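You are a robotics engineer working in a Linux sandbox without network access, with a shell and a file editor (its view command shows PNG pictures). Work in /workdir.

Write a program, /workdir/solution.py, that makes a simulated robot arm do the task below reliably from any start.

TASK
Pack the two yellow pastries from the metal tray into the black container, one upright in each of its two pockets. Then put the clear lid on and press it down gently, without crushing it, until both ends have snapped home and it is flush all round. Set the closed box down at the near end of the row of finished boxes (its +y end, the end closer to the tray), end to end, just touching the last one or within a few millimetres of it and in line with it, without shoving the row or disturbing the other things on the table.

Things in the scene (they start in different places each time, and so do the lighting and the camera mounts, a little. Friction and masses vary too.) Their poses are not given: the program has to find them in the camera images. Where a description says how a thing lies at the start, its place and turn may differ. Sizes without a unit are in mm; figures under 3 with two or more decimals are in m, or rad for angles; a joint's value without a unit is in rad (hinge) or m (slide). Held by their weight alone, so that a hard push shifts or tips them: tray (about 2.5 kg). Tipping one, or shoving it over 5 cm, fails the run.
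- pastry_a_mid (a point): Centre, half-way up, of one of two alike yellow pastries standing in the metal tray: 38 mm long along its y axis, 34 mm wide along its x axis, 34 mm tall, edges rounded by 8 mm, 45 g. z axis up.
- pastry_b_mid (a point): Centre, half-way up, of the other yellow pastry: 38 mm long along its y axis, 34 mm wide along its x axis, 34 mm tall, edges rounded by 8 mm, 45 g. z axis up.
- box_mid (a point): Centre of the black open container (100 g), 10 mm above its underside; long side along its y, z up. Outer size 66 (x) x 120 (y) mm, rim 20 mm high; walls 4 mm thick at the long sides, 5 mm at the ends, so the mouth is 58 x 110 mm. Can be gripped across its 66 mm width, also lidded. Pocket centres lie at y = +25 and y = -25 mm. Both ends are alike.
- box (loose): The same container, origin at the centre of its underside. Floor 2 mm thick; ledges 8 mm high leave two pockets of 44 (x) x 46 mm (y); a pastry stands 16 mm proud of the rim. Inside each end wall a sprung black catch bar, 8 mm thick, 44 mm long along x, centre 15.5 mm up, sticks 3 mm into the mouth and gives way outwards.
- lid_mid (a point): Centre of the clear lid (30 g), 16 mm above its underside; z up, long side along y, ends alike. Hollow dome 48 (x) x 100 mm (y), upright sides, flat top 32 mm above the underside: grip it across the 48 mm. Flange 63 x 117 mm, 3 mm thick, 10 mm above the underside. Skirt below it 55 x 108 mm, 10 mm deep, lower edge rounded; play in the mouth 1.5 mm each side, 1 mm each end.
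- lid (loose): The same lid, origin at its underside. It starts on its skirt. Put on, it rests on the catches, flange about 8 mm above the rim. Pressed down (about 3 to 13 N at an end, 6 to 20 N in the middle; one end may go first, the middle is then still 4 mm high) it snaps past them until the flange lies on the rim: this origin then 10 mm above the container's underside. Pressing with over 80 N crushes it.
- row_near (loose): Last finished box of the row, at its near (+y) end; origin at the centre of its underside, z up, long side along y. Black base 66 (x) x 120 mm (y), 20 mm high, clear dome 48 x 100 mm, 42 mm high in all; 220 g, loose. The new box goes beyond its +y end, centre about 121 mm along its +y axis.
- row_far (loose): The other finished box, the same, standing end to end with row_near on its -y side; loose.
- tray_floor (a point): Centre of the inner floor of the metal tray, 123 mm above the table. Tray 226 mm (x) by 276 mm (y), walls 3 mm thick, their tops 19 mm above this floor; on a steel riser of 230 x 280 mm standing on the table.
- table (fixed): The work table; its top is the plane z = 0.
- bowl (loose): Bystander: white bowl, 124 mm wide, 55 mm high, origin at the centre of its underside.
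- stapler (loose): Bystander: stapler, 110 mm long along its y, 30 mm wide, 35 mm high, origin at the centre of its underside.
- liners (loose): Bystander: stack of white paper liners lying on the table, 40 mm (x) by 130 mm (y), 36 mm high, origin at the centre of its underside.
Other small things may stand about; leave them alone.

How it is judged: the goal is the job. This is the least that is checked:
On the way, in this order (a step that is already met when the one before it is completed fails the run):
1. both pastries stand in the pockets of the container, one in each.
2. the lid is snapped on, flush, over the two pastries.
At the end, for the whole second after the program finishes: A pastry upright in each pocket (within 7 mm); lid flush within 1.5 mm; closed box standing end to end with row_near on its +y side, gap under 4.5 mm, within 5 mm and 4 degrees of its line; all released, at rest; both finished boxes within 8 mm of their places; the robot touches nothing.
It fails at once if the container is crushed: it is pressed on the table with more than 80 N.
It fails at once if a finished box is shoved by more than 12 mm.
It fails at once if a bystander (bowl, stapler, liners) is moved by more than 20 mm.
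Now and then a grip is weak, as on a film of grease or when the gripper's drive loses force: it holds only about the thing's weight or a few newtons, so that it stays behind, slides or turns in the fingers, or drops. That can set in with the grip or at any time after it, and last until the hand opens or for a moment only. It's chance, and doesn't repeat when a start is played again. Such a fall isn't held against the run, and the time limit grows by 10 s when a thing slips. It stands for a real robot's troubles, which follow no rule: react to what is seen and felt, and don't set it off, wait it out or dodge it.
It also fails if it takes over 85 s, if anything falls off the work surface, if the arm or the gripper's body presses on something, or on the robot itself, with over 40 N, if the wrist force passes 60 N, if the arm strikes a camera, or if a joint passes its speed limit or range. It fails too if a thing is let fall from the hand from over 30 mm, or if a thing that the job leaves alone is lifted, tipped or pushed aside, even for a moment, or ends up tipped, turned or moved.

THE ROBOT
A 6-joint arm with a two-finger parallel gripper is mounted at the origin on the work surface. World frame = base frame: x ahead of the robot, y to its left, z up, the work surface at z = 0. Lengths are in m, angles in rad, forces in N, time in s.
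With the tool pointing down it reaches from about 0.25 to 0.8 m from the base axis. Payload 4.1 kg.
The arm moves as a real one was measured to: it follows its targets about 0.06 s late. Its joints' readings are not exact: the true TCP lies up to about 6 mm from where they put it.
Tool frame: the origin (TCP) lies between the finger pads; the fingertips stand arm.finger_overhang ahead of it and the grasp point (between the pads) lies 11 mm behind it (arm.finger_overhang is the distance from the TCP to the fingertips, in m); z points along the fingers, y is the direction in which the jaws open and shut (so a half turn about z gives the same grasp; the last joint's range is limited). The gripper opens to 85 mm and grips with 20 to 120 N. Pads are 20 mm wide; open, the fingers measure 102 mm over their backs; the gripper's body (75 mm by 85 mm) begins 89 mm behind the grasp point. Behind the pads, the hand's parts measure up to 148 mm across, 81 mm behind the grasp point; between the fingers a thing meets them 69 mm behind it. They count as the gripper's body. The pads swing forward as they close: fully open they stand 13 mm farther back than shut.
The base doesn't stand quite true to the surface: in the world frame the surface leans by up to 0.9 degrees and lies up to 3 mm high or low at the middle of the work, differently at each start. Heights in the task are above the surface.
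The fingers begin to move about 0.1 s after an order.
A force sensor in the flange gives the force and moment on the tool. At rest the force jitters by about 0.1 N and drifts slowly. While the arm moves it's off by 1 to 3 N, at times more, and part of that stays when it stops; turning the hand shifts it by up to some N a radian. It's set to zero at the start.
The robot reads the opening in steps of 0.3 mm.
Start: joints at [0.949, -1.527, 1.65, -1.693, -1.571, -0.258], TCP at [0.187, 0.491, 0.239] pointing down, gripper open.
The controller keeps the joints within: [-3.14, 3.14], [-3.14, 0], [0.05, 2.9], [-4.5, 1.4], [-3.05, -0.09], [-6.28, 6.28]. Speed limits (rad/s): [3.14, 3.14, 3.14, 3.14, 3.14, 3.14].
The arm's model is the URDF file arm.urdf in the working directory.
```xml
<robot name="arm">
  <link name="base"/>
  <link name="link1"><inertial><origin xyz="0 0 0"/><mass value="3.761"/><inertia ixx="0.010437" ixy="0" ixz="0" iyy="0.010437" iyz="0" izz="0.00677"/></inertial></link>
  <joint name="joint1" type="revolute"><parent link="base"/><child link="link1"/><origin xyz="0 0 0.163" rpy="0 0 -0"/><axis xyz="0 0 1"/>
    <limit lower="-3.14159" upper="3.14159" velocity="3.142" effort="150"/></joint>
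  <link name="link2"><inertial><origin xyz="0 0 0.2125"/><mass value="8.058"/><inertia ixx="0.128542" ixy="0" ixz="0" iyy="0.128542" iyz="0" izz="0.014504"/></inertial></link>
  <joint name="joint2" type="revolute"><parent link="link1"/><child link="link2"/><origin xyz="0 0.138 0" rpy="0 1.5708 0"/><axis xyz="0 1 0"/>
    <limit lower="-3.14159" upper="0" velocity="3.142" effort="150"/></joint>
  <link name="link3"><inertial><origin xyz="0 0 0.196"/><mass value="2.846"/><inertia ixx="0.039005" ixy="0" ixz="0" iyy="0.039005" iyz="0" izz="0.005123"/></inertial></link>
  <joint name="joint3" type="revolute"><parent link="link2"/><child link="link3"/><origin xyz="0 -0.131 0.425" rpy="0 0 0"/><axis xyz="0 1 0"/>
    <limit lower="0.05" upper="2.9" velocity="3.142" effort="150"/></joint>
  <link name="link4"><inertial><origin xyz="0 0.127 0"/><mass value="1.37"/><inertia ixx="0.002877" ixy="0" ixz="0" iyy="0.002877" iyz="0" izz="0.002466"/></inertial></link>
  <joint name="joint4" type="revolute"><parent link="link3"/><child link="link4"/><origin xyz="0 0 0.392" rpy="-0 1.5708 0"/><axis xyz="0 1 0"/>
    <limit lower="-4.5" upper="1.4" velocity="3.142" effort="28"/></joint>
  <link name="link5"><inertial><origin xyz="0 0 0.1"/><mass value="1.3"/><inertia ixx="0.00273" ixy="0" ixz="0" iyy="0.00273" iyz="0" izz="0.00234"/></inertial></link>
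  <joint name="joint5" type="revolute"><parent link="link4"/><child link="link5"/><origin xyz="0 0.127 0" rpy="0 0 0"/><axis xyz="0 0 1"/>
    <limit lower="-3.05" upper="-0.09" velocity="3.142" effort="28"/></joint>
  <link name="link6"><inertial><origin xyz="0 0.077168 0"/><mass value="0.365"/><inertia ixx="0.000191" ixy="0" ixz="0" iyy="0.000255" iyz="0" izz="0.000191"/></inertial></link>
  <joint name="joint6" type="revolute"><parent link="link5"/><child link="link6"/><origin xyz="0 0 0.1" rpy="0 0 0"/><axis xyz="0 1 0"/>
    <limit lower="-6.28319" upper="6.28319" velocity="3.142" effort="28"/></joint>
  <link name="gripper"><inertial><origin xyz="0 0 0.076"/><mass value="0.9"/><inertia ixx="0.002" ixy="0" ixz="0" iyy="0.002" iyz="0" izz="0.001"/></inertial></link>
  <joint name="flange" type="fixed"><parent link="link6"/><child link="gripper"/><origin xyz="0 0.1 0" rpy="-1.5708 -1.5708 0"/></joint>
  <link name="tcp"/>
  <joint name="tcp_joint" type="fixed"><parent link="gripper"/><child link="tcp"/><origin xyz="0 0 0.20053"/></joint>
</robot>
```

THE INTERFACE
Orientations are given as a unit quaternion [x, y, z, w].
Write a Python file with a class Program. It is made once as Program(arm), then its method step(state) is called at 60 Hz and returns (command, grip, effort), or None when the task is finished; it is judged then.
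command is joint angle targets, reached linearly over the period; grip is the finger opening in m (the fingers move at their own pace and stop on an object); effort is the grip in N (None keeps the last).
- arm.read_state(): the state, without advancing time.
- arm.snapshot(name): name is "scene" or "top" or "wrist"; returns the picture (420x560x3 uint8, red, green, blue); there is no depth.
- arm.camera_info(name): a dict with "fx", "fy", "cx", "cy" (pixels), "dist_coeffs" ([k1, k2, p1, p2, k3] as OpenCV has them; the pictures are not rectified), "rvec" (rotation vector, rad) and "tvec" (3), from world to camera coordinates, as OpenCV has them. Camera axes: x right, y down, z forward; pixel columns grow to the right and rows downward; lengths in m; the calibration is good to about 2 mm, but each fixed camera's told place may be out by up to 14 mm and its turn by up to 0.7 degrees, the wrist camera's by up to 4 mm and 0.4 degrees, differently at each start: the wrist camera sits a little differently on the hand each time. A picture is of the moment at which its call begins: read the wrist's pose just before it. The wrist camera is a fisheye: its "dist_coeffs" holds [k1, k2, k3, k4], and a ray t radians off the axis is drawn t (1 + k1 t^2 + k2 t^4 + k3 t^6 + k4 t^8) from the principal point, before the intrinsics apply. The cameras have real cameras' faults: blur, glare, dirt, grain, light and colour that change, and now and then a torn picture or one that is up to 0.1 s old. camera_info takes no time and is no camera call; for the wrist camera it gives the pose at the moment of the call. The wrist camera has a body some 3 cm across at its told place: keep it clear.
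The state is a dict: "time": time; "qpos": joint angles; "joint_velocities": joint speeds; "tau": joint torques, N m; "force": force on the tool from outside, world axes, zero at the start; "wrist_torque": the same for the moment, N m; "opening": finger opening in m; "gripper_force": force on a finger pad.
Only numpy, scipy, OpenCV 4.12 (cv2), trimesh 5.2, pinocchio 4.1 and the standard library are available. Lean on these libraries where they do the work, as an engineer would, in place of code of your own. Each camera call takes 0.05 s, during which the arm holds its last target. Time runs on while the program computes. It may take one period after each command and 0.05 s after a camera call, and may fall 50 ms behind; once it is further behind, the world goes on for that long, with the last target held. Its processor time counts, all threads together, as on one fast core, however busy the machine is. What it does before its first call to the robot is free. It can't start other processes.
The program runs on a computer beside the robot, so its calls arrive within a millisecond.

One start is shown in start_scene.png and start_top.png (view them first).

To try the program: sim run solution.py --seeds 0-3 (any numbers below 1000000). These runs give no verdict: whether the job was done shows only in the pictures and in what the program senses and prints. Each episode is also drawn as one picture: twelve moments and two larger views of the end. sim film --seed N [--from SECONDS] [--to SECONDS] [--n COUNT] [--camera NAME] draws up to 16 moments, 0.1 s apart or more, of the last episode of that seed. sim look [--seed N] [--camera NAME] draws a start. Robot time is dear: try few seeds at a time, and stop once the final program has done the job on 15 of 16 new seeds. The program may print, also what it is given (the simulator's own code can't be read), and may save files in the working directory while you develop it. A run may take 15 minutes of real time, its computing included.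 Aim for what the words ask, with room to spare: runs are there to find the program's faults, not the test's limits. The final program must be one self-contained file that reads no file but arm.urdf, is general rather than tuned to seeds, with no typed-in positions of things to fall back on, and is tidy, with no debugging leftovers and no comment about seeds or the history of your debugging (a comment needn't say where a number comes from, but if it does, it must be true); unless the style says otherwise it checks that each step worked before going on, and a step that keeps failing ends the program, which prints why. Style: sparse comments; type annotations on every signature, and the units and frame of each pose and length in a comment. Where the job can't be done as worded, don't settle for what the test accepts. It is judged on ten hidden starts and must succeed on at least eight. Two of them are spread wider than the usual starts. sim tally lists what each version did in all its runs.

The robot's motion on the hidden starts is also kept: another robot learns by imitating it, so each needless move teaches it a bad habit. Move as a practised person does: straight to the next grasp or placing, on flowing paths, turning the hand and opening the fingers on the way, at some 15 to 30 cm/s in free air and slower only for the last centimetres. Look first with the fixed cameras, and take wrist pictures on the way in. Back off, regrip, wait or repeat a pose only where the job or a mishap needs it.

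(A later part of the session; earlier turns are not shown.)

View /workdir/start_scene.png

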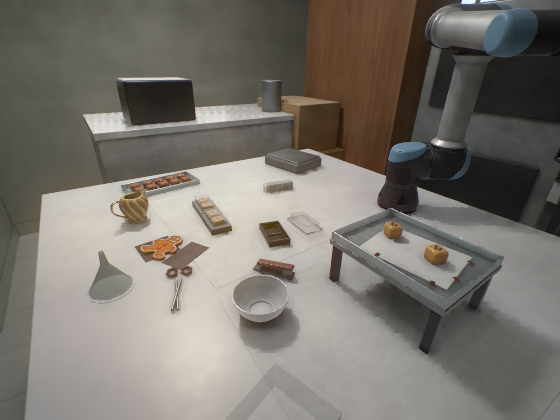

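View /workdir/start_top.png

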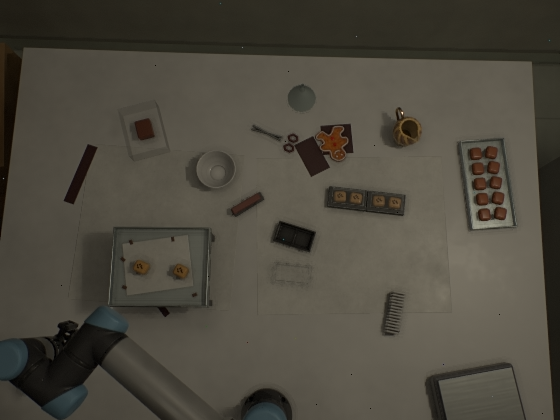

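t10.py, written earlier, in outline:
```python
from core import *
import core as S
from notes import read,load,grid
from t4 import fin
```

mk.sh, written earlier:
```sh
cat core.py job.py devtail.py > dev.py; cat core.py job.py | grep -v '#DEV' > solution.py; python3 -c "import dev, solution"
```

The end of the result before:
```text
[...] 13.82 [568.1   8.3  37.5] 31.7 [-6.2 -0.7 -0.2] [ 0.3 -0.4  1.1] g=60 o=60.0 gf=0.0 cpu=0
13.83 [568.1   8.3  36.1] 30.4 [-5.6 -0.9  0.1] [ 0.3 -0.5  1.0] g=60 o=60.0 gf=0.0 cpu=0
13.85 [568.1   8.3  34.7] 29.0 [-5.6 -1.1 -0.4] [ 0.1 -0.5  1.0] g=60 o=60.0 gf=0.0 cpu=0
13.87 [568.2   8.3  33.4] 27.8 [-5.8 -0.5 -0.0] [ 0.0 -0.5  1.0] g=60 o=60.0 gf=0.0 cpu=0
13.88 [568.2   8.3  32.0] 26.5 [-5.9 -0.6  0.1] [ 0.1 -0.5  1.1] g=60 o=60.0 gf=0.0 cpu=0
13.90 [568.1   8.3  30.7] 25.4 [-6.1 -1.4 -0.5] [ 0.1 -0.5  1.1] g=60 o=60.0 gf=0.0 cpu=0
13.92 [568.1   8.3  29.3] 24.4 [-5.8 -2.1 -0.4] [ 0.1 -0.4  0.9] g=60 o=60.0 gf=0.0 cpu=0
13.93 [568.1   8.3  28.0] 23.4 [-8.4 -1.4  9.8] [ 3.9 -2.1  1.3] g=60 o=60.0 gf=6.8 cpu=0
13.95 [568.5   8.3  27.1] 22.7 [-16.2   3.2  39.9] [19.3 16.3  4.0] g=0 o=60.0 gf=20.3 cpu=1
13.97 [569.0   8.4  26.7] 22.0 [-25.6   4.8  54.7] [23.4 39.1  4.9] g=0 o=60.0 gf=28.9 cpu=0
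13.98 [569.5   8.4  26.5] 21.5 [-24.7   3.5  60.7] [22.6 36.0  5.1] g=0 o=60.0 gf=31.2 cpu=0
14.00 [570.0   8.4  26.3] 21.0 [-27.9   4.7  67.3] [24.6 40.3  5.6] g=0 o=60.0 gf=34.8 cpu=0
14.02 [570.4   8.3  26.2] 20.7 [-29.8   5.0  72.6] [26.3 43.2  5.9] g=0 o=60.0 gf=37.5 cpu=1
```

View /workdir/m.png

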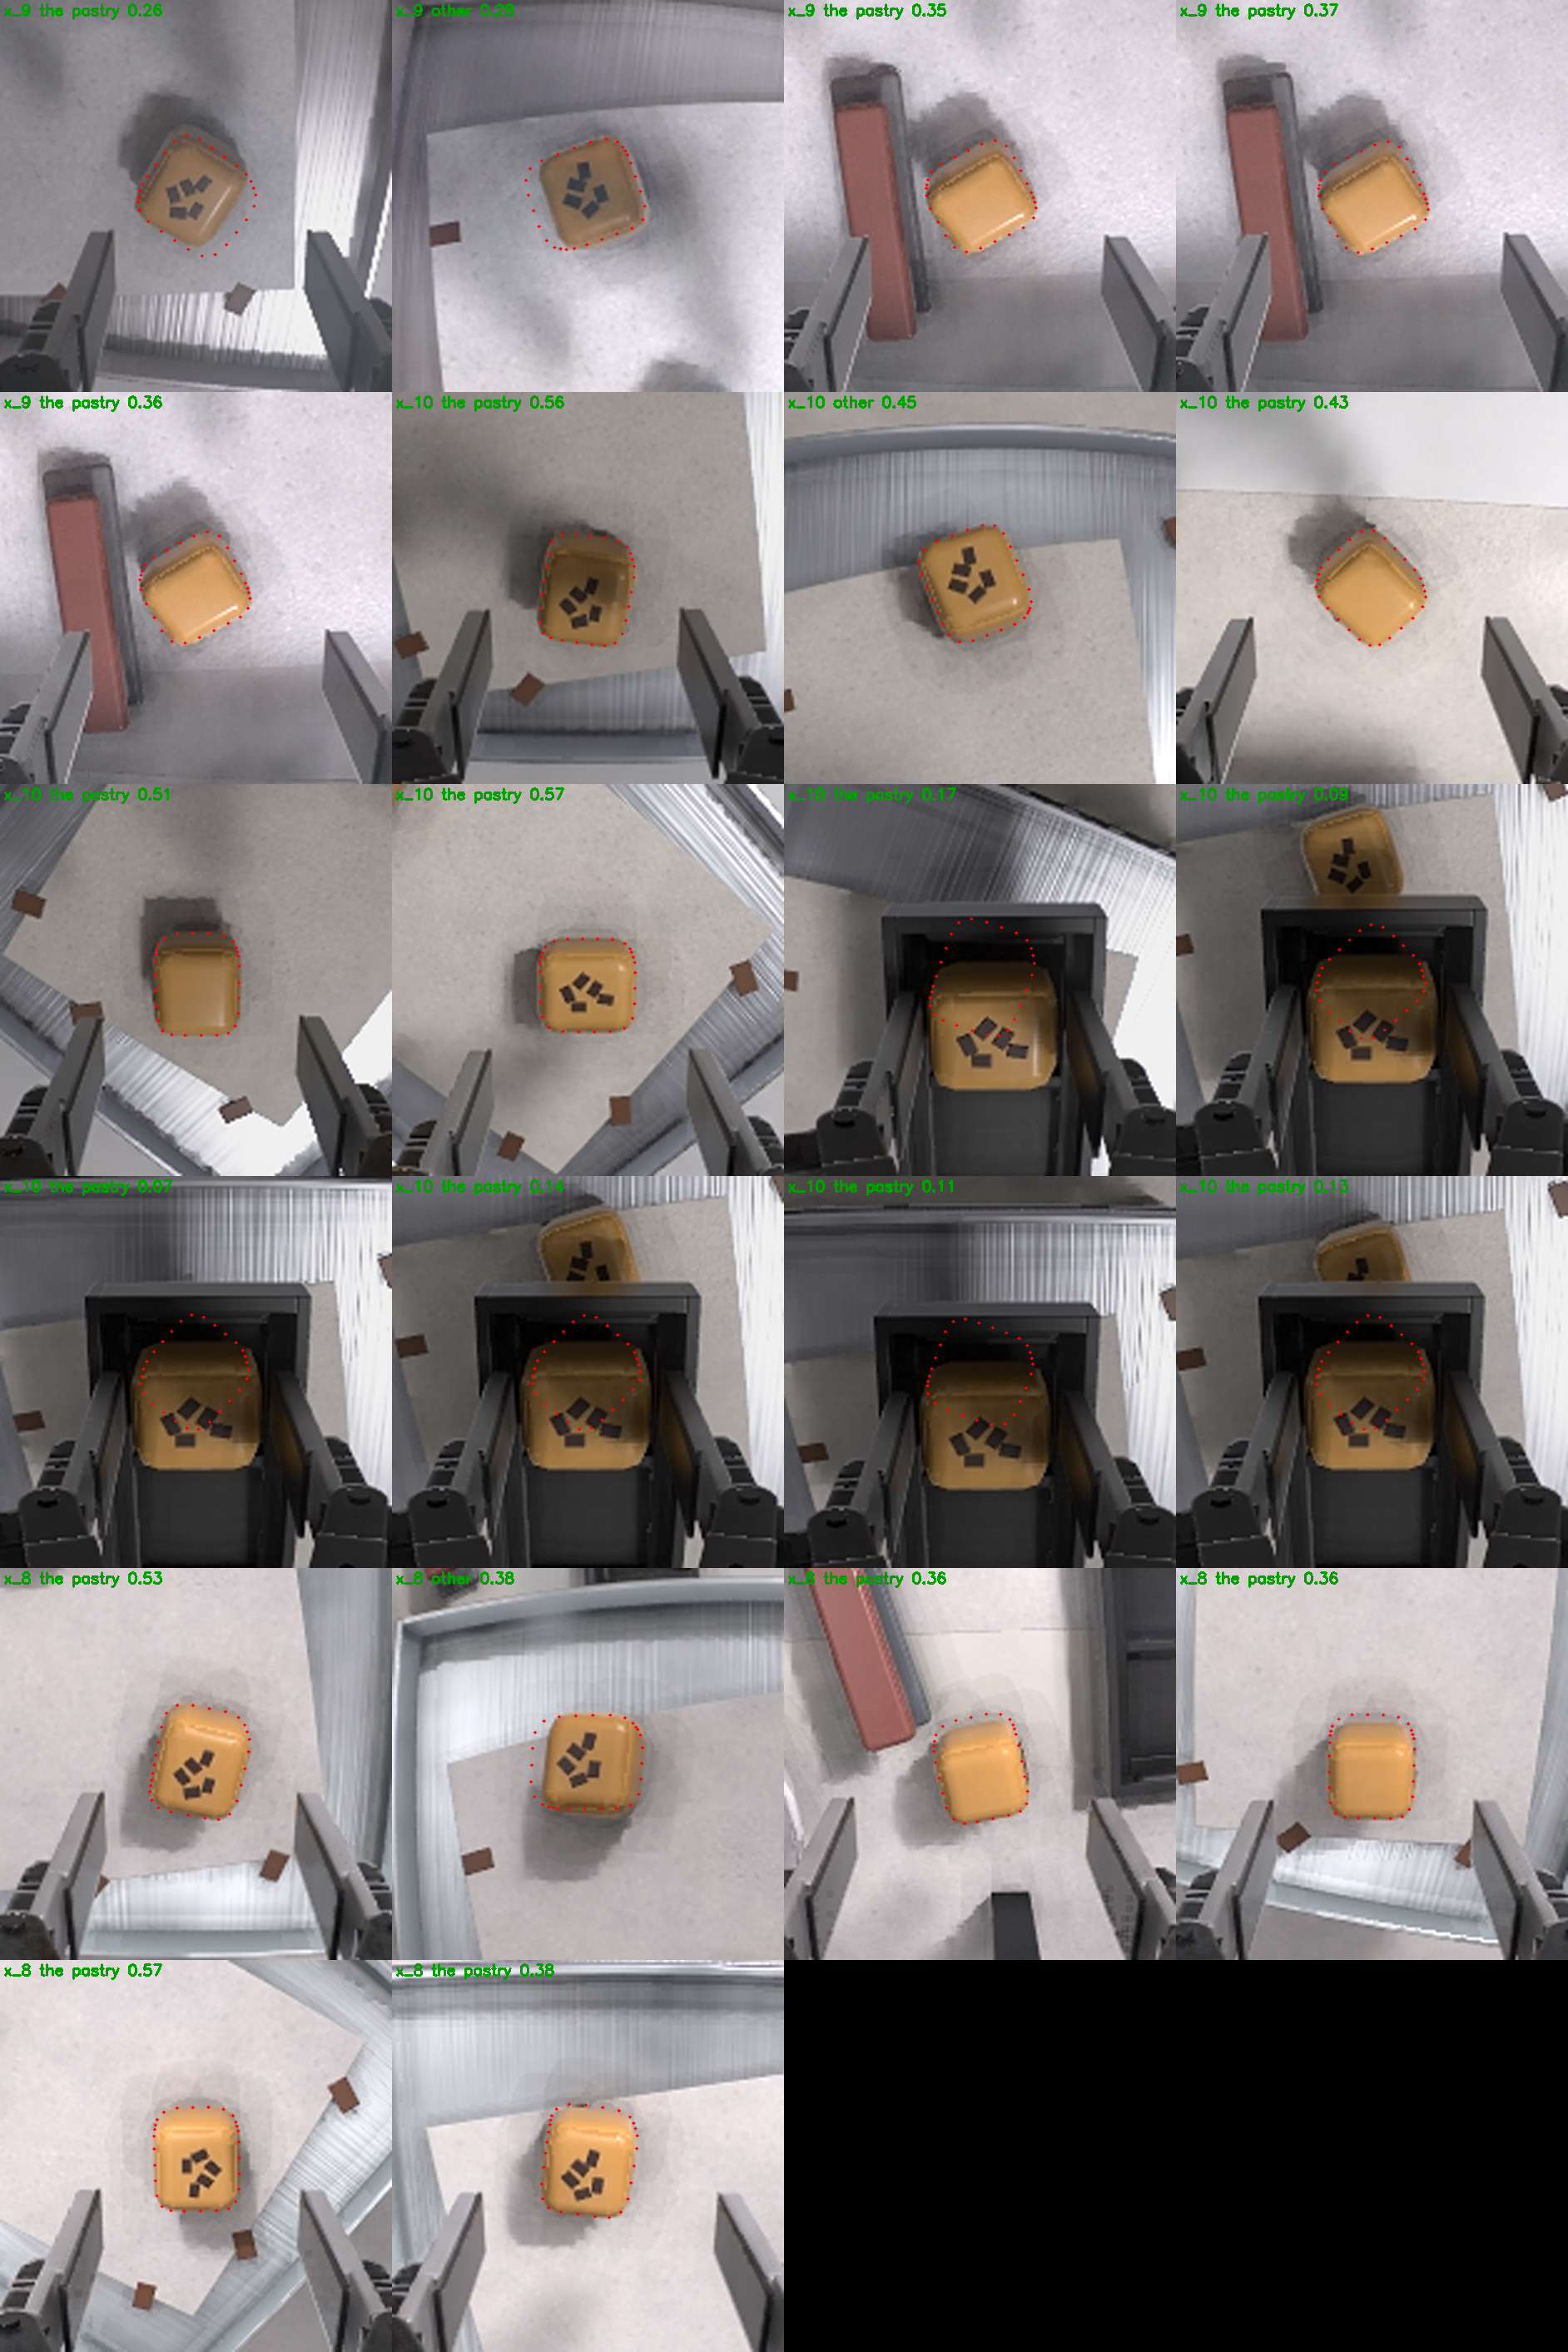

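```bash
cd /workdir; cat > t14.py <<'E'
from t10 import *
V=[]
for f in [f'd_{i}' for i in range(8)]+['x_8','x_9','x_10']:
    N=[n for n in read(f,'note') if n[0] in('the pastry','other')]
    for n in (N[:2] if f[0]=='x' else N):
        if n[7][2,3]>.1: V.append((f,load(n),level(n[7],.14)))
def even(view,pose,S_,n):
    line=silhouette(view,pose,S_);along=np.r_[0,np.cumsum(np.linalg.norm(np.diff(line,axis=0),axis=1))]
    e=np.stack([np.interp(np.linspace(0,along[-1],n+1),along,a) for a in line.T],1);return np.stack([e[:-1],e[1:]],1)
TOP=PASTRY_SURFACE[PASTRY_SURFACE[:,2]>0]
def chroma(v):
    if not hasattr(v,'c'):
        w=np.median(v.rgb[60:300:6,100:460:6].reshape(-1,3),0)+1;r,g,b=cv2.split((v.rgb/w).astype(np.float32));v.c=(r-b)/(r+b+.1)
    return v.c
def soft(c): 
    def f(p):
        x=np.maximum(-gaussian_filter1d(p,1/SAMPLE,order=1)/SAMPLE,0);return x/(x+c)
    return f
M={'sil':pastry_model,'top':lambda v,T:Edges(even(v,T,TOP,28),v.warm,warm_inside),
'both':lambda v,T:Edges(np.vstack([even(v,T,TOP,20),even(v,T,PASTRY_SURFACE,21)]),v.warm,warm_inside),
'silc':lambda v,T:Edges(even(v,T,PASTRY_SURFACE,28),chroma(v),soft(.02)),
'bothc':lambda v,T:Edges(np.vstack([even(v,T,TOP,20),even(v,T,PASTRY_SURFACE,21)]),chroma(v),soft(.02))}
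for zs in (0,.012):
  for k,m in M.items():
    mg=[];Z=[];Q=[]
    for f,v,T in V:
        y=(yaw_of(T)+np.pi/4)%(np.pi/2)-np.pi/4;T=frame(T[:3,3],y)
        r=[fin(best_fit(v,m,[t],[.005,.005,zs,0,0,.2])) for t in turns(T,(0,90))];mg.append(r[0][1]-r[1][1]);Z.append(r[0][0][2,3]*1e3-140);Q.append(r[0][1])
    mg=np.array(mg);print(zs,k,'wrong',(mg<0).sum(),'of',len(mg),'margin',np.percentile(mg,[0,10,50])*100,'q',np.percentile(Q,[0,50])*100)
    if zs: print('     z',np.round(Z).astype(int))
print([f for f,_,_ in V])
E
python3 t14.py
```

```text
0 sil wrong 3 of 31 margin [-8.1  2.2 11.9] q [18.2 44.2]
0 top wrong 0 of 31 margin [ 3.6 20.2 30.6] q [29.2 58.8]
0 both wrong 1 of 31 margin [-1.3 12.7 22.1] q [23.3 50.3]
0 silc wrong 3 of 31 margin [-9.7  3.1 19.9] q [27.  57.1]
0 bothc wrong 0 of 31 margin [ 7.1 15.7 30.1] q [31.1 63.7]
0.012 sil wrong 0 of 31 margin [ 3.5  8.  17.7] q [35.4 56.1]
     z [ -1  -4  -1  -5  -4  -6  -5  -9  -6  -5  -7 -14 -11  -5  -9  -6  -5  -8  -5  -4  -4  -5  -4  -4  -5  -6 -10 -13 -15  -2  -6]
0.012 top wrong 0 of 31 margin [17.5 25.5 32.9] q [49.7 61.2]
     z [ 4  0  1  2 -3 -3 -1 -5  0 -4 -4 -4 -4 -1 -6 -4  1 -5 -4  0 -3 -2  5 -1  0 -2 -5 -8 -8  0 -2]
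0.012 both wrong 0 of 31 margin [15.3 16.9 22.3] q [42.9 54.5]
     z [  4   0   1   0  -2  -3  -1  -5  -1  -4  -4  -4  -4  -3  -7  -3   0  -5  -3  -2  -3  -3   2  -2   0  -4  -8  -8 -10   0  -4]
0.012 silc wrong 0 of 31 margin [ 7.1 10.9 20.3] q [51.8 69.1]
     z [ -1  -4  -1  -6  -4  -6  -6  -9  -6  -5  -7 -14 -11  -6  -9  -6  -5  -9  -6  -5  -4  -5  -5  -4  -5  -6 -10 -14 -15  -2  -6]
0.012 bothc wrong 0 of 31 margin [17.7 18.8 24.9] q [55.6 67.4]
     z [  4   0   1   0  -2  -4  -1  -5   0  -3  -4  -4  -4  -3  -7  -4   0  -6  -4  -2  -3  -3   3  -2  -1  -4  -7  -8 -10   0  -4]
['d_0', 'd_0', 'd_0', 'd_1', 'd_1', 'd_1', 'd_2', 'd_2', 'd_2', 'd_2', 'd_3', 'd_3', 'd_3', 'd_4', 'd_4', 'd_4', 'd_5', 'd_5', 'd_5', 'd_6', 'd_6', 'd_6', 'd_7', 'd_7', 'd_7', 'x_8', 'x_8', 'x_9', 'x_9', 'x_10', 'x_10']
```

```bash
cd /workdir && cat core.py
```

```bash
cd /workdir && head -c 29000 job.py
```

```bash
cd /workdir && tail -c +29001 job.py; cat devtail.py; cat mk.sh; cat run.py; cat drop.txt; cat t14.py
```

```text
"""Pack two pastries into the container, snap the lid on and add the box to the row.

Lengths are in m and angles in rad. A pose is a 4x4 matrix, in the world frame unless a comment says
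otherwise. A stance is the hand's (x, y, z, yaw, tilt): the TCP in the world frame, the heading of the
tool's x axis, and how far that axis is raised. The job is a generator that yields once per period.
"""
from __future__ import annotations

import itertools
from collections import deque
from dataclasses import dataclass, replace
from typing import Any, Callable, Generator, Iterable, Sequence

import cv2
import numpy as np
import pinocchio as pin
import trimesh
from scipy.ndimage import gaussian_filter1d

cv2.setNumThreads(1)

Array = np.ndarray
Steps = Generator[None, None, Any]

PERIOD = 1 / 60  # s
FAST, BRISK, SLOW, CREEP = 0.28, 0.12, 0.055, 0.018  # m/s, of the TCP
TURN_RATE = 1.9  # rad/s, of the hand

# Sizes in m, each in the thing's own frame; heights are above the table.
PASTRY_HALF = np.array([0.017, 0.019, 0.017])
BOX_HALF = (0.033, 0.060)
BOX_RIM, BOX_FLOOR, POCKET_Y = 0.020, 0.002, 0.025
LID_HEIGHT, LID_SEATED = 0.032, 0.010
ROW_PITCH = 0.121
TRAY_HALF = (0.115, 0.140)
TRAY_FLOOR, TRAY_RIM = 0.123, 0.142
TALLEST_BYSTANDER = 0.055


@dataclass(frozen=True)
class Grasp:
    width: float  # m, of the thing between the pads
    tips: float  # m, height of the fingertips above the thing's origin
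    opening: float  # m, on the way in
    effort: float  # N
    half: tuple[float, float]  # m, the thing's half sizes along the tool's x and y


PASTRY_GRASP = Grasp(0.034, -0.004, 0.058, 25, (0.019, 0.017))
LID_GRASP = Grasp(0.048, 0.018, 0.066, 40, (0.059, 0.032))
BOX_GRASP = Grasp(0.066, 0.007, 0.076, 50, (0.060, 0.033))


class Mishap(Exception):
    """A step went wrong and may be tried again."""


class Failure(Exception):
    """The job cannot be finished."""


# ---------------------------------------------------------------- geometry

def frame(xyz: Sequence[float], yaw: float = 0.0) -> Array:
    """Upright pose at xyz (m), turned by yaw (rad)."""
    return nudge([*xyz, 0, 0, yaw])


def nudge(step: Sequence[float]) -> Array:
    """Pose from a translation (m) followed by a rotation vector (rad)."""
    return pin.SE3(pin.exp3(np.array(step[3:], float)), np.array(step[:3], float)).homogeneous


def apply(pose: Array, points: Array) -> Array:
    return points @ pose[:3, :3].T + pose[:3, 3]


def between(a: Array, b: Array) -> Array:
    """Pose b in the frame of pose a."""
    return np.linalg.solve(a, b)


def yaw_of(pose: Array) -> float:
    return float(np.arctan2(pose[1, 0], pose[0, 0]))


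def moved(pose: Array, shift: Sequence[float]) -> Array:
    """The pose shifted by a world vector (m)."""
    return frame(shift) @ pose


def apart(a: Array, b: Array) -> float:
    """Level distance (m) between two poses."""
    return float(np.hypot(*(a[:2, 3] - b[:2, 3])))


def turns(pose: Array, degrees: Iterable[float]) -> list[Array]:
    return [pose @ frame([0, 0, 0], np.radians(angle)) for angle in degrees]


def level(pose: Array, z: float) -> Array:
    """The pose stood upright at height z (m), its yaw within a quarter turn of zero."""
    return frame([*pose[:2, 3], z], (yaw_of(pose) + np.pi / 2) % np.pi - np.pi / 2)


def lean(pose: Array) -> float:
    """Angle (rad) between the pose's z axis and the vertical."""
    return float(np.arccos(min(pose[2, 2], 1.0)))


def outside(pose: Array, half: Sequence[float], points: Array) -> Array:
    """Level distance (m) of world points from the rectangle of these half sizes round a pose."""
    local = apply(np.linalg.inv(pose), points)[..., :2]
    return np.linalg.norm(np.maximum(np.abs(local) - half, 0), axis=-1)


def cuboid(xs: Iterable[float], ys: Iterable[float], zs: Iterable[float]) -> Array:
    return np.array(list(itertools.product(xs, ys, zs)))


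def ring(half_x: float, half_y: float, z: float) -> Array:
    return np.array([[half_x * i, half_y * j, z] for i, j in ((1, 1), (1, -1), (-1, -1), (-1, 1), (1, 1))])


def pieces(line: Array, length: float) -> Array:
    """Cut a polyline into straight pieces of about this length (m); shape (n, 2, 3)."""
    cuts = [np.linspace(a, b, max(1, round(np.linalg.norm(b - a) / length)) + 1) for a, b in zip(line, line[1:])]
    return np.concatenate([np.stack([cut[:-1], cut[1:]], 1) for cut in cuts])


def tool_pose(stance: Array) -> Array:
    return frame(stance[:3], stance[3]) @ nudge([0, 0, 0, 0, -stance[4], 0]) @ np.diag([1.0, -1, -1, 1])


def stance_of(tool: Array) -> Array:
    """Stance nearest to a tool pose, its yaw within a half turn of the world's -y."""
    yaw = (np.arctan2(tool[0, 1], -tool[1, 1]) + 1.5 * np.pi) % (2 * np.pi) - 1.5 * np.pi
    return np.array([*tool[:3, 3], yaw, np.arcsin(tool[2, 0])])


def raised(stance: Array, height: float) -> Array:
    return stance + [0, 0, height, 0, 0]


def at_height(stance: Array, z: float) -> Array:
    return raised(stance, z - stance[2])


def fingertip(opening: float) -> float:
    """How far (m) the fingertips stand ahead of the TCP at this opening (m); they swing on an arc."""
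    return 0.008 - 0.0568 + float(np.sqrt(0.05715 ** 2 - (opening / 2 - 0.006) ** 2))


def grasp_stance(thing: Array, grasp: Grasp, tilt: float = 0.0) -> Array:
    """Jaws across the thing's x, the camera over its -y end."""
    yaw = np.arctan2(-thing[1, 1], -thing[0, 1])
    tips = tool_pose(np.array([*thing[:2, 3], thing[2, 3] + grasp.tips, yaw, tilt]))
    return stance_of(tips @ frame([0, 0, -fingertip(grasp.width)]))


# ---------------------------------------------------------------- pictures

class View:
    """One picture with its calibration."""

    def __init__(self, info: dict[str, Any], image: Array) -> None:
        self.matrix = np.array([[info["fx"], 0, info["cx"]], [0, info["fy"], info["cy"]], [0, 0, 1]])
        self.distortion = np.asarray(info["dist_coeffs"], float)
        self.lens = cv2.fisheye if len(self.distortion) == 4 else cv2
        self.pose = np.linalg.inv(nudge([*info["tvec"], *info["rvec"]]))  # camera in the world
        self.tool = np.eye(4)  # tool in the world, for wrist pictures
        white = np.median(image[60:300:6, 100:460:6].reshape(-1, 3), axis=0) + 1
        r, g, b = (channel.astype(np.float32) / float(w) for channel, w in zip(cv2.split(image), white))
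        self.grey = 0.3 * r + 0.6 * g + 0.1 * b
        self.warm = (np.minimum(r, 1.4 * g) - b) / (r + b + 0.3)
        self.yellow = np.maximum(np.minimum(r - b, 3 * g - 2 * b - r), 0) / (r + b + 0.3)
        self.clear = np.pad(np.ones(np.subtract(image.shape[:2], 6), np.uint8), 3)

    def project(self, points: Array) -> Array:
        """World points (m) to pixels."""
        local = apply(np.linalg.inv(self.pose), points.reshape(-1, 1, 3))
        pixels = self.lens.projectPoints(local, np.zeros(3), np.zeros(3), self.matrix, self.distortion)[0]
        return pixels.reshape(*points.shape[:-1], 2)

    def hide(self, points: Array) -> None:
        """Ignore what lies behind the convex hull of these world points (m)."""
        hull = cv2.convexHull(np.round(self.project(points)).astype(np.int32))
        cv2.fillConvexPoly(self.clear, hull, 0)
        cv2.polylines(self.clear, [hull], True, 0, 3)

    def hide_hand(self, opening: float) -> None:
        half, tip = opening / 2, fingertip(opening)
        for side in (1, -1):
            pad = cuboid((-0.010, 0.010), (side * half, side * (half + 0.007)), (tip, tip - 0.066))
            knuckle = cuboid((0.0, 0.018), (side * half, side * (half + 0.02)), (tip - 0.082,))
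            root = cuboid((-0.03, 0.018), (side * 0.007, side * 0.07), (-0.12,))
            self.hide(apply(self.tool, pad))
            self.hide(apply(self.tool, np.vstack([knuckle, root])))
        self.hide(apply(self.tool, cuboid((-0.06, 0.001), (-0.03, 0.03), (-0.093,))))


@dataclass(frozen=True)
class Area:
    """A level patch of the world, seen from above as an image of CELL m a pixel."""

    centre: tuple[float, float]  # m, world
    half: tuple[float, float]  # m, along world x and y

    @property
    def corner(self) -> Array:
        return np.subtract(self.centre, self.half)

    def picture(self, view: View, image: Array, z: float) -> Array:
        """The image laid on the plane at height z (m)."""
        homography = between(view.pose, frame([*self.corner, z]))[:3, [0, 1, 3]] * [CELL, CELL, 1]
        size = tuple(round(2 * half / CELL) for half in self.half)
        maps = view.lens.initUndistortRectifyMap(
            view.matrix, view.distortion, np.linalg.inv(homography), np.eye(3), size, cv2.CV_32FC1)
        return cv2.remap(image, *maps, cv2.INTER_LINEAR, borderMode=cv2.BORDER_REPLICATE)


CELL = 0.003  # m a pixel
REACH = 0.8  # m from the base axis
WORKSPACE = Area((0.5, 0.0), (0.33, 0.7))


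# ---------------------------------------------------------------- rough search from above

def cells(length: float) -> int:
    return 2 * int(length / CELL / 2) + 1


def probe(image: Array, x: float, y: float) -> Array:
    """At each pixel, the value found (x, y) m away."""
    return np.roll(image, (-round(y / CELL), -round(x / CELL)), (0, 1))


def log_grey(view: View, area: Area, z: float) -> Array:
    return np.log(area.picture(view, view.grey, z) + 0.1)


def box_score(grey: Array) -> Array:
    """Darker inside than outside along all four sides."""
    (x, y), margin = BOX_HALF, 0.006
    side, end = cv2.blur(grey, (3, cells(1.8 * y))), cv2.blur(grey, (cells(1.6 * x), 3))
    steps = [probe(side, s * (x + margin), 0) - probe(side, s * (x - margin), 0) for s in (1, -1)]
    steps += [probe(end, 0, s * (y + margin)) - probe(end, 0, s * (y - margin)) for s in (1, -1)]
    return np.minimum.reduce(steps)


def row_score(yellow: Array) -> Array:
    """Four yellow pastries in line, and no yellow round them."""
    blurred = cv2.blur(yellow, (7, 7))
    pastries = [probe(blurred, 0, i * ROW_PITCH / 2 + j * POCKET_Y) for i in (1, -1) for j in (1, -1)]
    around = [probe(blurred, 0, i * ROW_PITCH) for i in (1, 0, -1)]
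    around += [probe(blurred, i * BOX_HALF[0], j * BOX_HALF[1]) for i in (1, -1) for j in (1, -1)]
    return np.minimum.reduce(pastries) - 1.5 * sum(around) / len(around)


def tray_score(grey: Array) -> Array:
    """An edge along all four sides."""
    across = np.minimum(np.abs(cv2.Sobel(cv2.blur(grey, (1, 15)), -1, 1, 0, ksize=1)), 0.15)
    along = np.minimum(np.abs(cv2.Sobel(cv2.blur(grey, (15, 1)), -1, 0, 1, ksize=1)), 0.15)
    side, end = cv2.blur(across, (3, cells(0.26))), cv2.blur(along, (cells(0.21), 3))
    return probe(side, 0.113, 0) * probe(side, -0.113, 0) * probe(end, 0, 0.138) * probe(end, 0, -0.138)


def lid_score(grey: Array, calm: Array) -> Array:
    """Faint lines along all four sides, none in the middle, and no strong edges."""
    down, right = cv2.blur(grey, (1, 9)), cv2.blur(grey, (7, 1))
    across = np.minimum(np.abs(down - cv2.blur(down, (5, 1))), 0.03)
    along = np.minimum(np.abs(right - cv2.blur(right, (1, 5))), 0.03)
    side = cv2.blur((across - 0.7 * along) * calm, (5, cells(0.09)))
    end = cv2.blur((along - 0.7 * across) * calm, (cells(0.045), 5))
    lines = [probe(side, 0.027, 0), probe(side, -0.027, 0), probe(end, 0, 0.054), probe(end, 0, -0.054)]
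    middle = cv2.blur(np.maximum(across, along), (cells(0.02), cells(0.07)))
    score = sum(lines) / 4 + np.minimum.reduce(lines) - 0.5 * middle
    return score * cv2.blur(calm, (cells(0.06), cells(0.11))) ** 2


def lid_maps(view: View, area: Area) -> list[Array]:
    grey = log_grey(view, area, 0.015)
    contrast = cv2.morphologyEx(cv2.GaussianBlur(grey, (0, 0), 1), cv2.MORPH_GRADIENT, np.ones((5, 5)))
    calm = np.clip((0.32 - cv2.dilate(contrast, np.ones((3, 3)))) / 0.1, 0, 1)
    return [grey, calm * area.picture(view, view.clear, 0.015)]


def peaks(score: Array, count: int) -> list[tuple[float, Array]]:
    """The best separate maxima, as (value, pixel)."""
    found = []
    for _ in range(count):
        _, value, _, pixel = cv2.minMaxLoc(score)
        cv2.circle(score, pixel, 10, -1.0, -1)
        found.append((value, np.array(pixel)))
    return found


def search(area: Area, maps: list[Array], score: Callable[..., Array], count: int = 1) -> Steps:
    """Try a score at every yaw; returns separate (value, pose on the plane z = 0), best first."""
    size = np.array(maps[0].shape[::-1])
    found = []
    for yaw in np.radians(np.arange(-90, 90, 5)):
        turn = frame([0, 0, 0], yaw)[:2, :2]
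        canvas = (np.abs(turn.T) @ size).astype(int)
        back = np.c_[turn, size / 2 - turn @ canvas / 2]
        turned = [cv2.warpAffine(image, back, tuple(canvas), flags=cv2.INTER_LINEAR | cv2.WARP_INVERSE_MAP,
                                 borderMode=cv2.BORDER_REPLICATE) for image in maps]
        for value, pixel in peaks(score(*turned), count):
            found.append((value, frame([*(area.corner + CELL * back @ [*pixel, 1]), 0], yaw)))
        yield
    best: list[tuple[float, Array]] = []
    for value, pose in sorted(found, key=lambda item: -item[0]):
        if len(best) < 4 * count and all(apart(pose, other) > 0.025 for _, other in best):
            best.append((value, pose))
    return best


def yellow_spots(view: View, area: Area, z: float, count: int) -> list[tuple[float, Array]]:
    """Lone yellow spots of a pastry's size, as (strength, pose at height z)."""
    yellow = area.picture(view, view.yellow * view.clear, z)
    halo = cv2.circle(np.zeros((29, 29), np.uint8), (14, 14), 13, 1, 1)
    score = cv2.GaussianBlur(yellow, (0, 0), 3) - cv2.dilate(cv2.GaussianBlur(yellow, (0, 0), 2), halo)
    return [(value, frame([*(area.corner + CELL * pixel), z])) for value, pixel in peaks(score, count)]


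# ---------------------------------------------------------------- fine fit of a thing's edges

SAMPLE = 0.5  # pixels between samples across an edge


def dark_inside(profile: Array) -> Array:
    rise = gaussian_filter1d(profile, 0.7 / SAMPLE, order=1) / SAMPLE
    rise = np.maximum(rise / (gaussian_filter1d(profile, 1.5 / SAMPLE) + 0.15), 0)
    return rise / (rise + 0.15)


def warm_inside(profile: Array) -> Array:
    fall = np.maximum(-gaussian_filter1d(profile, 1 / SAMPLE, order=1) / SAMPLE, 0)
    return fall / (fall + 0.04)


def bend(profile: Array) -> Array:
    curvature = gaussian_filter1d(profile, 0.6 / SAMPLE, order=2) / SAMPLE ** 2
    return curvature / (gaussian_filter1d(profile, 1.5 / SAMPLE) + 0.15)


def thin_line(profile: Array) -> Array:
    line = np.abs(bend(profile))
    return line / (line + 0.06)


def glints_and_rim(profile: Array) -> Array:
    """Bright lines for the pieces of a lid, a dark one for the pieces of the rim that follow them."""
    sign = np.where(np.arange(len(profile)) < len(LID_LINES), -1, 0.5)
    line = np.maximum(sign[:, None] * bend(profile), 0)
    return line / (line + 0.1)


@dataclass
class Edges:
    """Pieces of edge (m, in the thing's frame), the image they show in, and how they show."""

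    pieces: Array
    image: Array
    response: Callable[[Array], Array]


Model = Callable[[View, Array], Edges]

BOX_CORNERS = cuboid((-BOX_HALF[0], BOX_HALF[0]), (-BOX_HALF[1], BOX_HALF[1]), (0, BOX_RIM))
RIM_LINES = np.vstack([pieces(ring(*BOX_HALF, BOX_RIM), 0.010), pieces(ring(0.029, 0.055, BOX_RIM), 0.020)])
LID_LINES = np.vstack([pieces(ring(0.0315, 0.0585, 0.013), 0.015), pieces(ring(0.024, 0.050, 0.032), 0.015)])
DARK_RIM = pieces(ring(0.0327, 0.0597, BOX_RIM), 0.012)
CLOSED_LINES = np.vstack([LID_LINES + [0, 0, LID_SEATED], DARK_RIM])
FINISHED_LINES = np.vstack([pieces(ring(0.0315, 0.0585, 0.023), 0.015), pieces(ring(0.0236, 0.0496, 0.042), 0.015),
                            DARK_RIM])
BALL = np.round(trimesh.creation.icosphere(2).vertices, 6)
# A pastry's yellow shows about half a millimetre inside its outline.
PASTRY_SURFACE = BALL * 0.007 + np.sign(BALL) * (PASTRY_HALF - 0.0075)
# Outline of the open pads as the wrist camera sees them (mm, tool frame).
PAD_LINES = ([[-9.4, 43, -36], [-9.4, 43, -6.3], [9.4, 43, -6.3]],
             [[9.6, 44.5, -6.3], [9.6, 49.6, -6.3], [9.6, 49.6, -30]])
PAD_EDGES = np.vstack([pieces((np.array(line) * [1, side, 1] / 1000)[::side], 0.004)
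                       for line in PAD_LINES for side in (1, -1)])


def silhouette(view: View, pose: Array, points: Array) -> Array:
    local = apply(between(view.pose, pose), points)
    hull = cv2.convexHull((local[:, :2] / local[:, 2:]).astype(np.float32), returnPoints=False)[:, 0]
    return points[np.r_[hull, hull[0]]]


def pads_model(view: View, pose: Array) -> Edges:
    return Edges(PAD_EDGES, view.grey, dark_inside)


def pastry_model(view: View, pose: Array) -> Edges:
    line = silhouette(view, pose, PASTRY_SURFACE)
    along = np.r_[0, np.cumsum(np.linalg.norm(np.diff(line, axis=0), axis=1))]
    even = np.stack([np.interp(np.linspace(0, along[-1], 29), along, axis) for axis in line.T], 1)
    return Edges(np.stack([even[:-1], even[1:]], 1), view.warm, warm_inside)


def box_model(view: View, pose: Array) -> Edges:
    """The rim's edges only: from above, the glossy sides mirror the table."""
    return Edges(RIM_LINES, view.grey, dark_inside)


def lid_model(view: View, pose: Array) -> Edges:
    return Edges(LID_LINES, view.grey, thin_line)


def closed_model(view: View, pose: Array) -> Edges:
    return Edges(CLOSED_LINES, view.grey, glints_and_rim)


def finished_model(view: View, pose: Array) -> Edges:
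    return Edges(FINISHED_LINES, view.grey, glints_and_rim)


def marks(view: View, pastry: Array, face: Array) -> float:
    """How strongly the dark marks of a pastry's top show on the face with this normal (its own frame)."""
    sight = between(pastry, view.pose)[:3, 3]
    patch = np.mgrid[-0.011:0.011:23j, -0.011:0.011:23j].T @ np.eye(3)[np.abs(face) < 0.5] + face * PASTRY_HALF
    pixels = view.project(apply(pastry, patch)).astype(np.float32)
    grey, clear = (cv2.remap(image, pixels, None, cv2.INTER_LINEAR) for image in (view.grey, view.clear))
    if sight @ face < 0.3 * np.linalg.norm(sight) or clear.mean() < 0.9:
        return 0.0
    filled = cv2.morphologyEx(grey, cv2.MORPH_CLOSE, np.ones((9, 9)))
    return float(np.percentile((1 - grey / (filled + 1e-6))[3:-3, 3:-3], 80))


def edge_motion(view: View, pose: Array, edges: Array) -> tuple[Array, Array, Array]:
    """Each piece's end pixels, its outward normal, and its pixels moved along that per unit of nudge."""
    ends = view.project(apply(pose, edges))
    normal = (ends[:, 1] - ends[:, 0])[:, ::-1] * [1, -1]
    normal /= np.linalg.norm(normal, axis=1, keepdims=True) + 1e-9
    middle, small = edges.mean(1), 1e-4
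    shifted = view.project(np.stack([apply(pose @ nudge(step), middle) for step in np.eye(7, 6, -1) * small]))
    return ends, normal, np.einsum("kni,ni->nk", shifted[1:] - shifted[0], normal) / small


def edge_responses(view: View, pose: Array, edges: Edges, reach: int) -> tuple[Array, Array, Array]:
    """Per piece: its response out to `reach` pixels on each side, whether it is in sight, and its motion."""
    ends, normal, motion = edge_motion(view, pose, edges.pieces)
    offsets = np.arange(-reach, reach + SAMPLE / 2, SAMPLE)
    along = np.linspace(ends[:, 0], ends[:, 1], 13, axis=1)[:, 1::2]
    grid = (along[:, :, None] + normal[:, None, None] * offsets[:, None]).astype(np.float32)
    flat = grid.reshape(-1, len(offsets), 2)
    profile = cv2.remap(edges.image, flat, None, cv2.INTER_LINEAR, borderMode=cv2.BORDER_REPLICATE)
    clear = cv2.remap(view.clear, flat, None, cv2.INTER_NEAREST).reshape(grid.shape[:3]).min(1)
    return edges.response(profile.reshape(grid.shape[:3]).mean(1)) * clear, clear[:, len(offsets) // 2], motion


def grid_step(response: Array, motion: Array, span: Array) -> Array:
    """The step within a span that lays the pieces on the strongest responses, by a coarse-to-fine beam search."""
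    pixels, cell = np.abs(motion).max(0) * span, 0.6
    while np.prod(2 * np.ceil(pixels / cell - 0.5) + 1) > 4000:
        cell *= 1.15
    counts = np.ceil(pixels / cell - 0.5).astype(int)
    spacing = span / (counts + 0.5)
    steps = (np.indices(2 * counts + 1).reshape(len(span), -1).T - counts) * spacing
    neighbours = np.indices([3] * len(span)).reshape(len(span), -1).T - 1
    rows, width = response.shape
    while True:
        widened = cv2.dilate(response, np.ones((1, 2 * int(cell / SAMPLE / 2 + 0.25) + 1)))
        index = np.clip((steps @ motion.T / SAMPLE + width / 2).astype(np.int32), 0, width - 1)
        score = widened.ravel()[index + np.arange(rows) * width].mean(1) - 0.02 * ((steps / span) ** 2).sum(1)
        if cell < 0.65:
            return steps[score.argmax()]
        cell, spacing = cell / 2, spacing / 2
        best = steps[np.argsort(-score)[:3000 // len(neighbours)]]
        steps = (best[:, None] + neighbours * spacing).reshape(-1, len(span))


def nearest_peaks(response: Array) -> tuple[Array, Array]:
    """Per piece: the offset (pixels) and strength of the peak next to it; strength 0 if there is none."""
    rows, centre = np.arange(len(response)), response.shape[1] // 2
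    best = response[:, centre - 3:centre + 4].argmax(1) - 3
    left, top, right = (response[rows, centre + best + k] for k in (-1, 0, 1))
    fraction = np.clip(0.5 * (left - right) / np.minimum(left - 2 * top + right, -1e-9), -1, 1)
    return SAMPLE * (best + fraction), top * ((top >= left) & (top >= right))


def fit(view: View, model: Model, pose: Array, span: Sequence[float]) -> tuple[Array, float]:
    """Best pose within a span (m along, rad about the thing's x, y, z), and how well it shows (0 to 1)."""
    axes = np.eye(6)[np.array(span) > 0]
    limits = axes @ span
    motion = edge_motion(view, pose, model(view, pose).pieces)[2] @ axes.T
    reach = min(int(np.linalg.norm(np.abs(motion).max(0) * limits)), 60) + 4
    response, _, motion = edge_responses(view, pose, model(view, pose), reach)
    total = grid_step(response, motion @ axes.T, limits)
    pose, prior, quality = pose @ nudge(total @ axes), (1.5 / limits) ** 2, 0.0
    for _ in range(2):
        response, sight, motion = edge_responses(view, pose, model(view, pose), 6)
        offset, strength = nearest_peaks(response)
        motion, step = motion @ axes.T, np.zeros(len(axes))
        for _ in range(4):
            weighted = motion.T * strength / (0.3 ** 2 + (offset - motion @ step) ** 2)
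            step = np.linalg.solve(weighted @ motion + np.diag(prior), weighted @ offset - prior * total)
        agreed = np.abs(offset - motion @ step) < 0.8
        quality = float(strength[agreed].sum() / max(sight.sum(), len(sight) / 2))
        pose, total = pose @ nudge(step @ axes), total + step
    return pose, quality


def best_fit(view: View, model: Model, guesses: Iterable[Array], *spans: Sequence[float]) -> Steps:
    """Fit each guess within the first span, then refine the best within the others; one fit a period."""
    fits = []
    for guess in guesses:
        fits.append(fit(view, model, guess, spans[0]))
        yield
    pose, quality = max(fits, key=lambda item: item[1])
    for span in spans[1:]:
        pose, quality = fit(view, model, pose, span)
        yield
    return pose, quality


# ---------------------------------------------------------------- motion

class Kinematics:
    def __init__(self) -> None:
        self.model = pin.buildModelFromUrdf("arm.urdf")
        self.data = self.model.createData()
        self.tcp = self.model.getFrameId("tcp")

    def forward(self, joints: Array) -> Array:
        pin.framesForwardKinematics(self.model, self.data, joints)
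        return self.data.oMf[self.tcp].homogeneous.copy()

    def inverse(self, tool: Array, joints: Array) -> Array:
        """Joint angles (rad) for a tool pose close to that of `joints`."""
        for _ in range(3):
            error = pin.log6(between(self.forward(joints), tool)).vector
            jacobian = pin.computeFrameJacobian(self.model, self.data, joints, self.tcp)
            joints = joints + np.linalg.solve(jacobian, error)
        return joints


class Path:
    """A lead point runs through the waypoints; the hand follows its moving average, rounding the corners."""

    WINDOW = np.hanning(22)[1:-1] / np.hanning(22).sum()

    def __init__(self, stance: Array) -> None:
        self.halt(stance)

    def halt(self, stance: Array) -> None:
        self.stance = self.lead = stance
        self.trail = deque([self.stance] * len(self.WINDOW), len(self.WINDOW))
        self.waypoints: deque[tuple[Array, float]] = deque()

    def add(self, stance: Array, speed: float) -> None:
        self.waypoints.append((stance, speed))

    def divert(self, stance: Array, speed: float) -> None:
        self.waypoints = deque([(stance, speed)])

    @property
    def end(self) -> Array:
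        return self.waypoints[-1][0] if self.waypoints else self.lead

    @property
    def still(self) -> bool:
        return not self.waypoints and bool(np.abs(self.stance - self.lead).max() < 1e-4)

    def advance(self) -> Array:
        time = PERIOD
        while self.waypoints:
            goal, speed = self.waypoints[0]
            gap = goal - self.lead
            needed = max(np.linalg.norm(gap[:3]) / speed, np.linalg.norm(gap[3:]) / TURN_RATE)
            if needed > time:
                self.lead = self.lead + gap * time / needed
                break
            self.lead, time = self.waypoints.popleft()[0], time - needed
        self.trail.append(self.lead)
        self.stance = self.WINDOW @ np.array(self.trail)
        return self.stance


ROUND = np.linspace(0, 2 * np.pi, 12, endpoint=False)
# The hand's body, knuckles and wrist camera (m, tool frame).
HAND_POINTS = np.vstack([np.c_[0.0375 * np.cos(ROUND), 0.0425 * np.sin(ROUND), np.full(12, -0.1)],
                         cuboid((-0.018, 0.018), (-0.074, 0.074), (-0.092,)),
                         cuboid((-0.011, 0.011), (-0.045, 0.045), (0.008,)),
                         cuboid((0.06, 0.095), (-0.02, 0.02), (-0.16,))])


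# ---------------------------------------------------------------- the job
```

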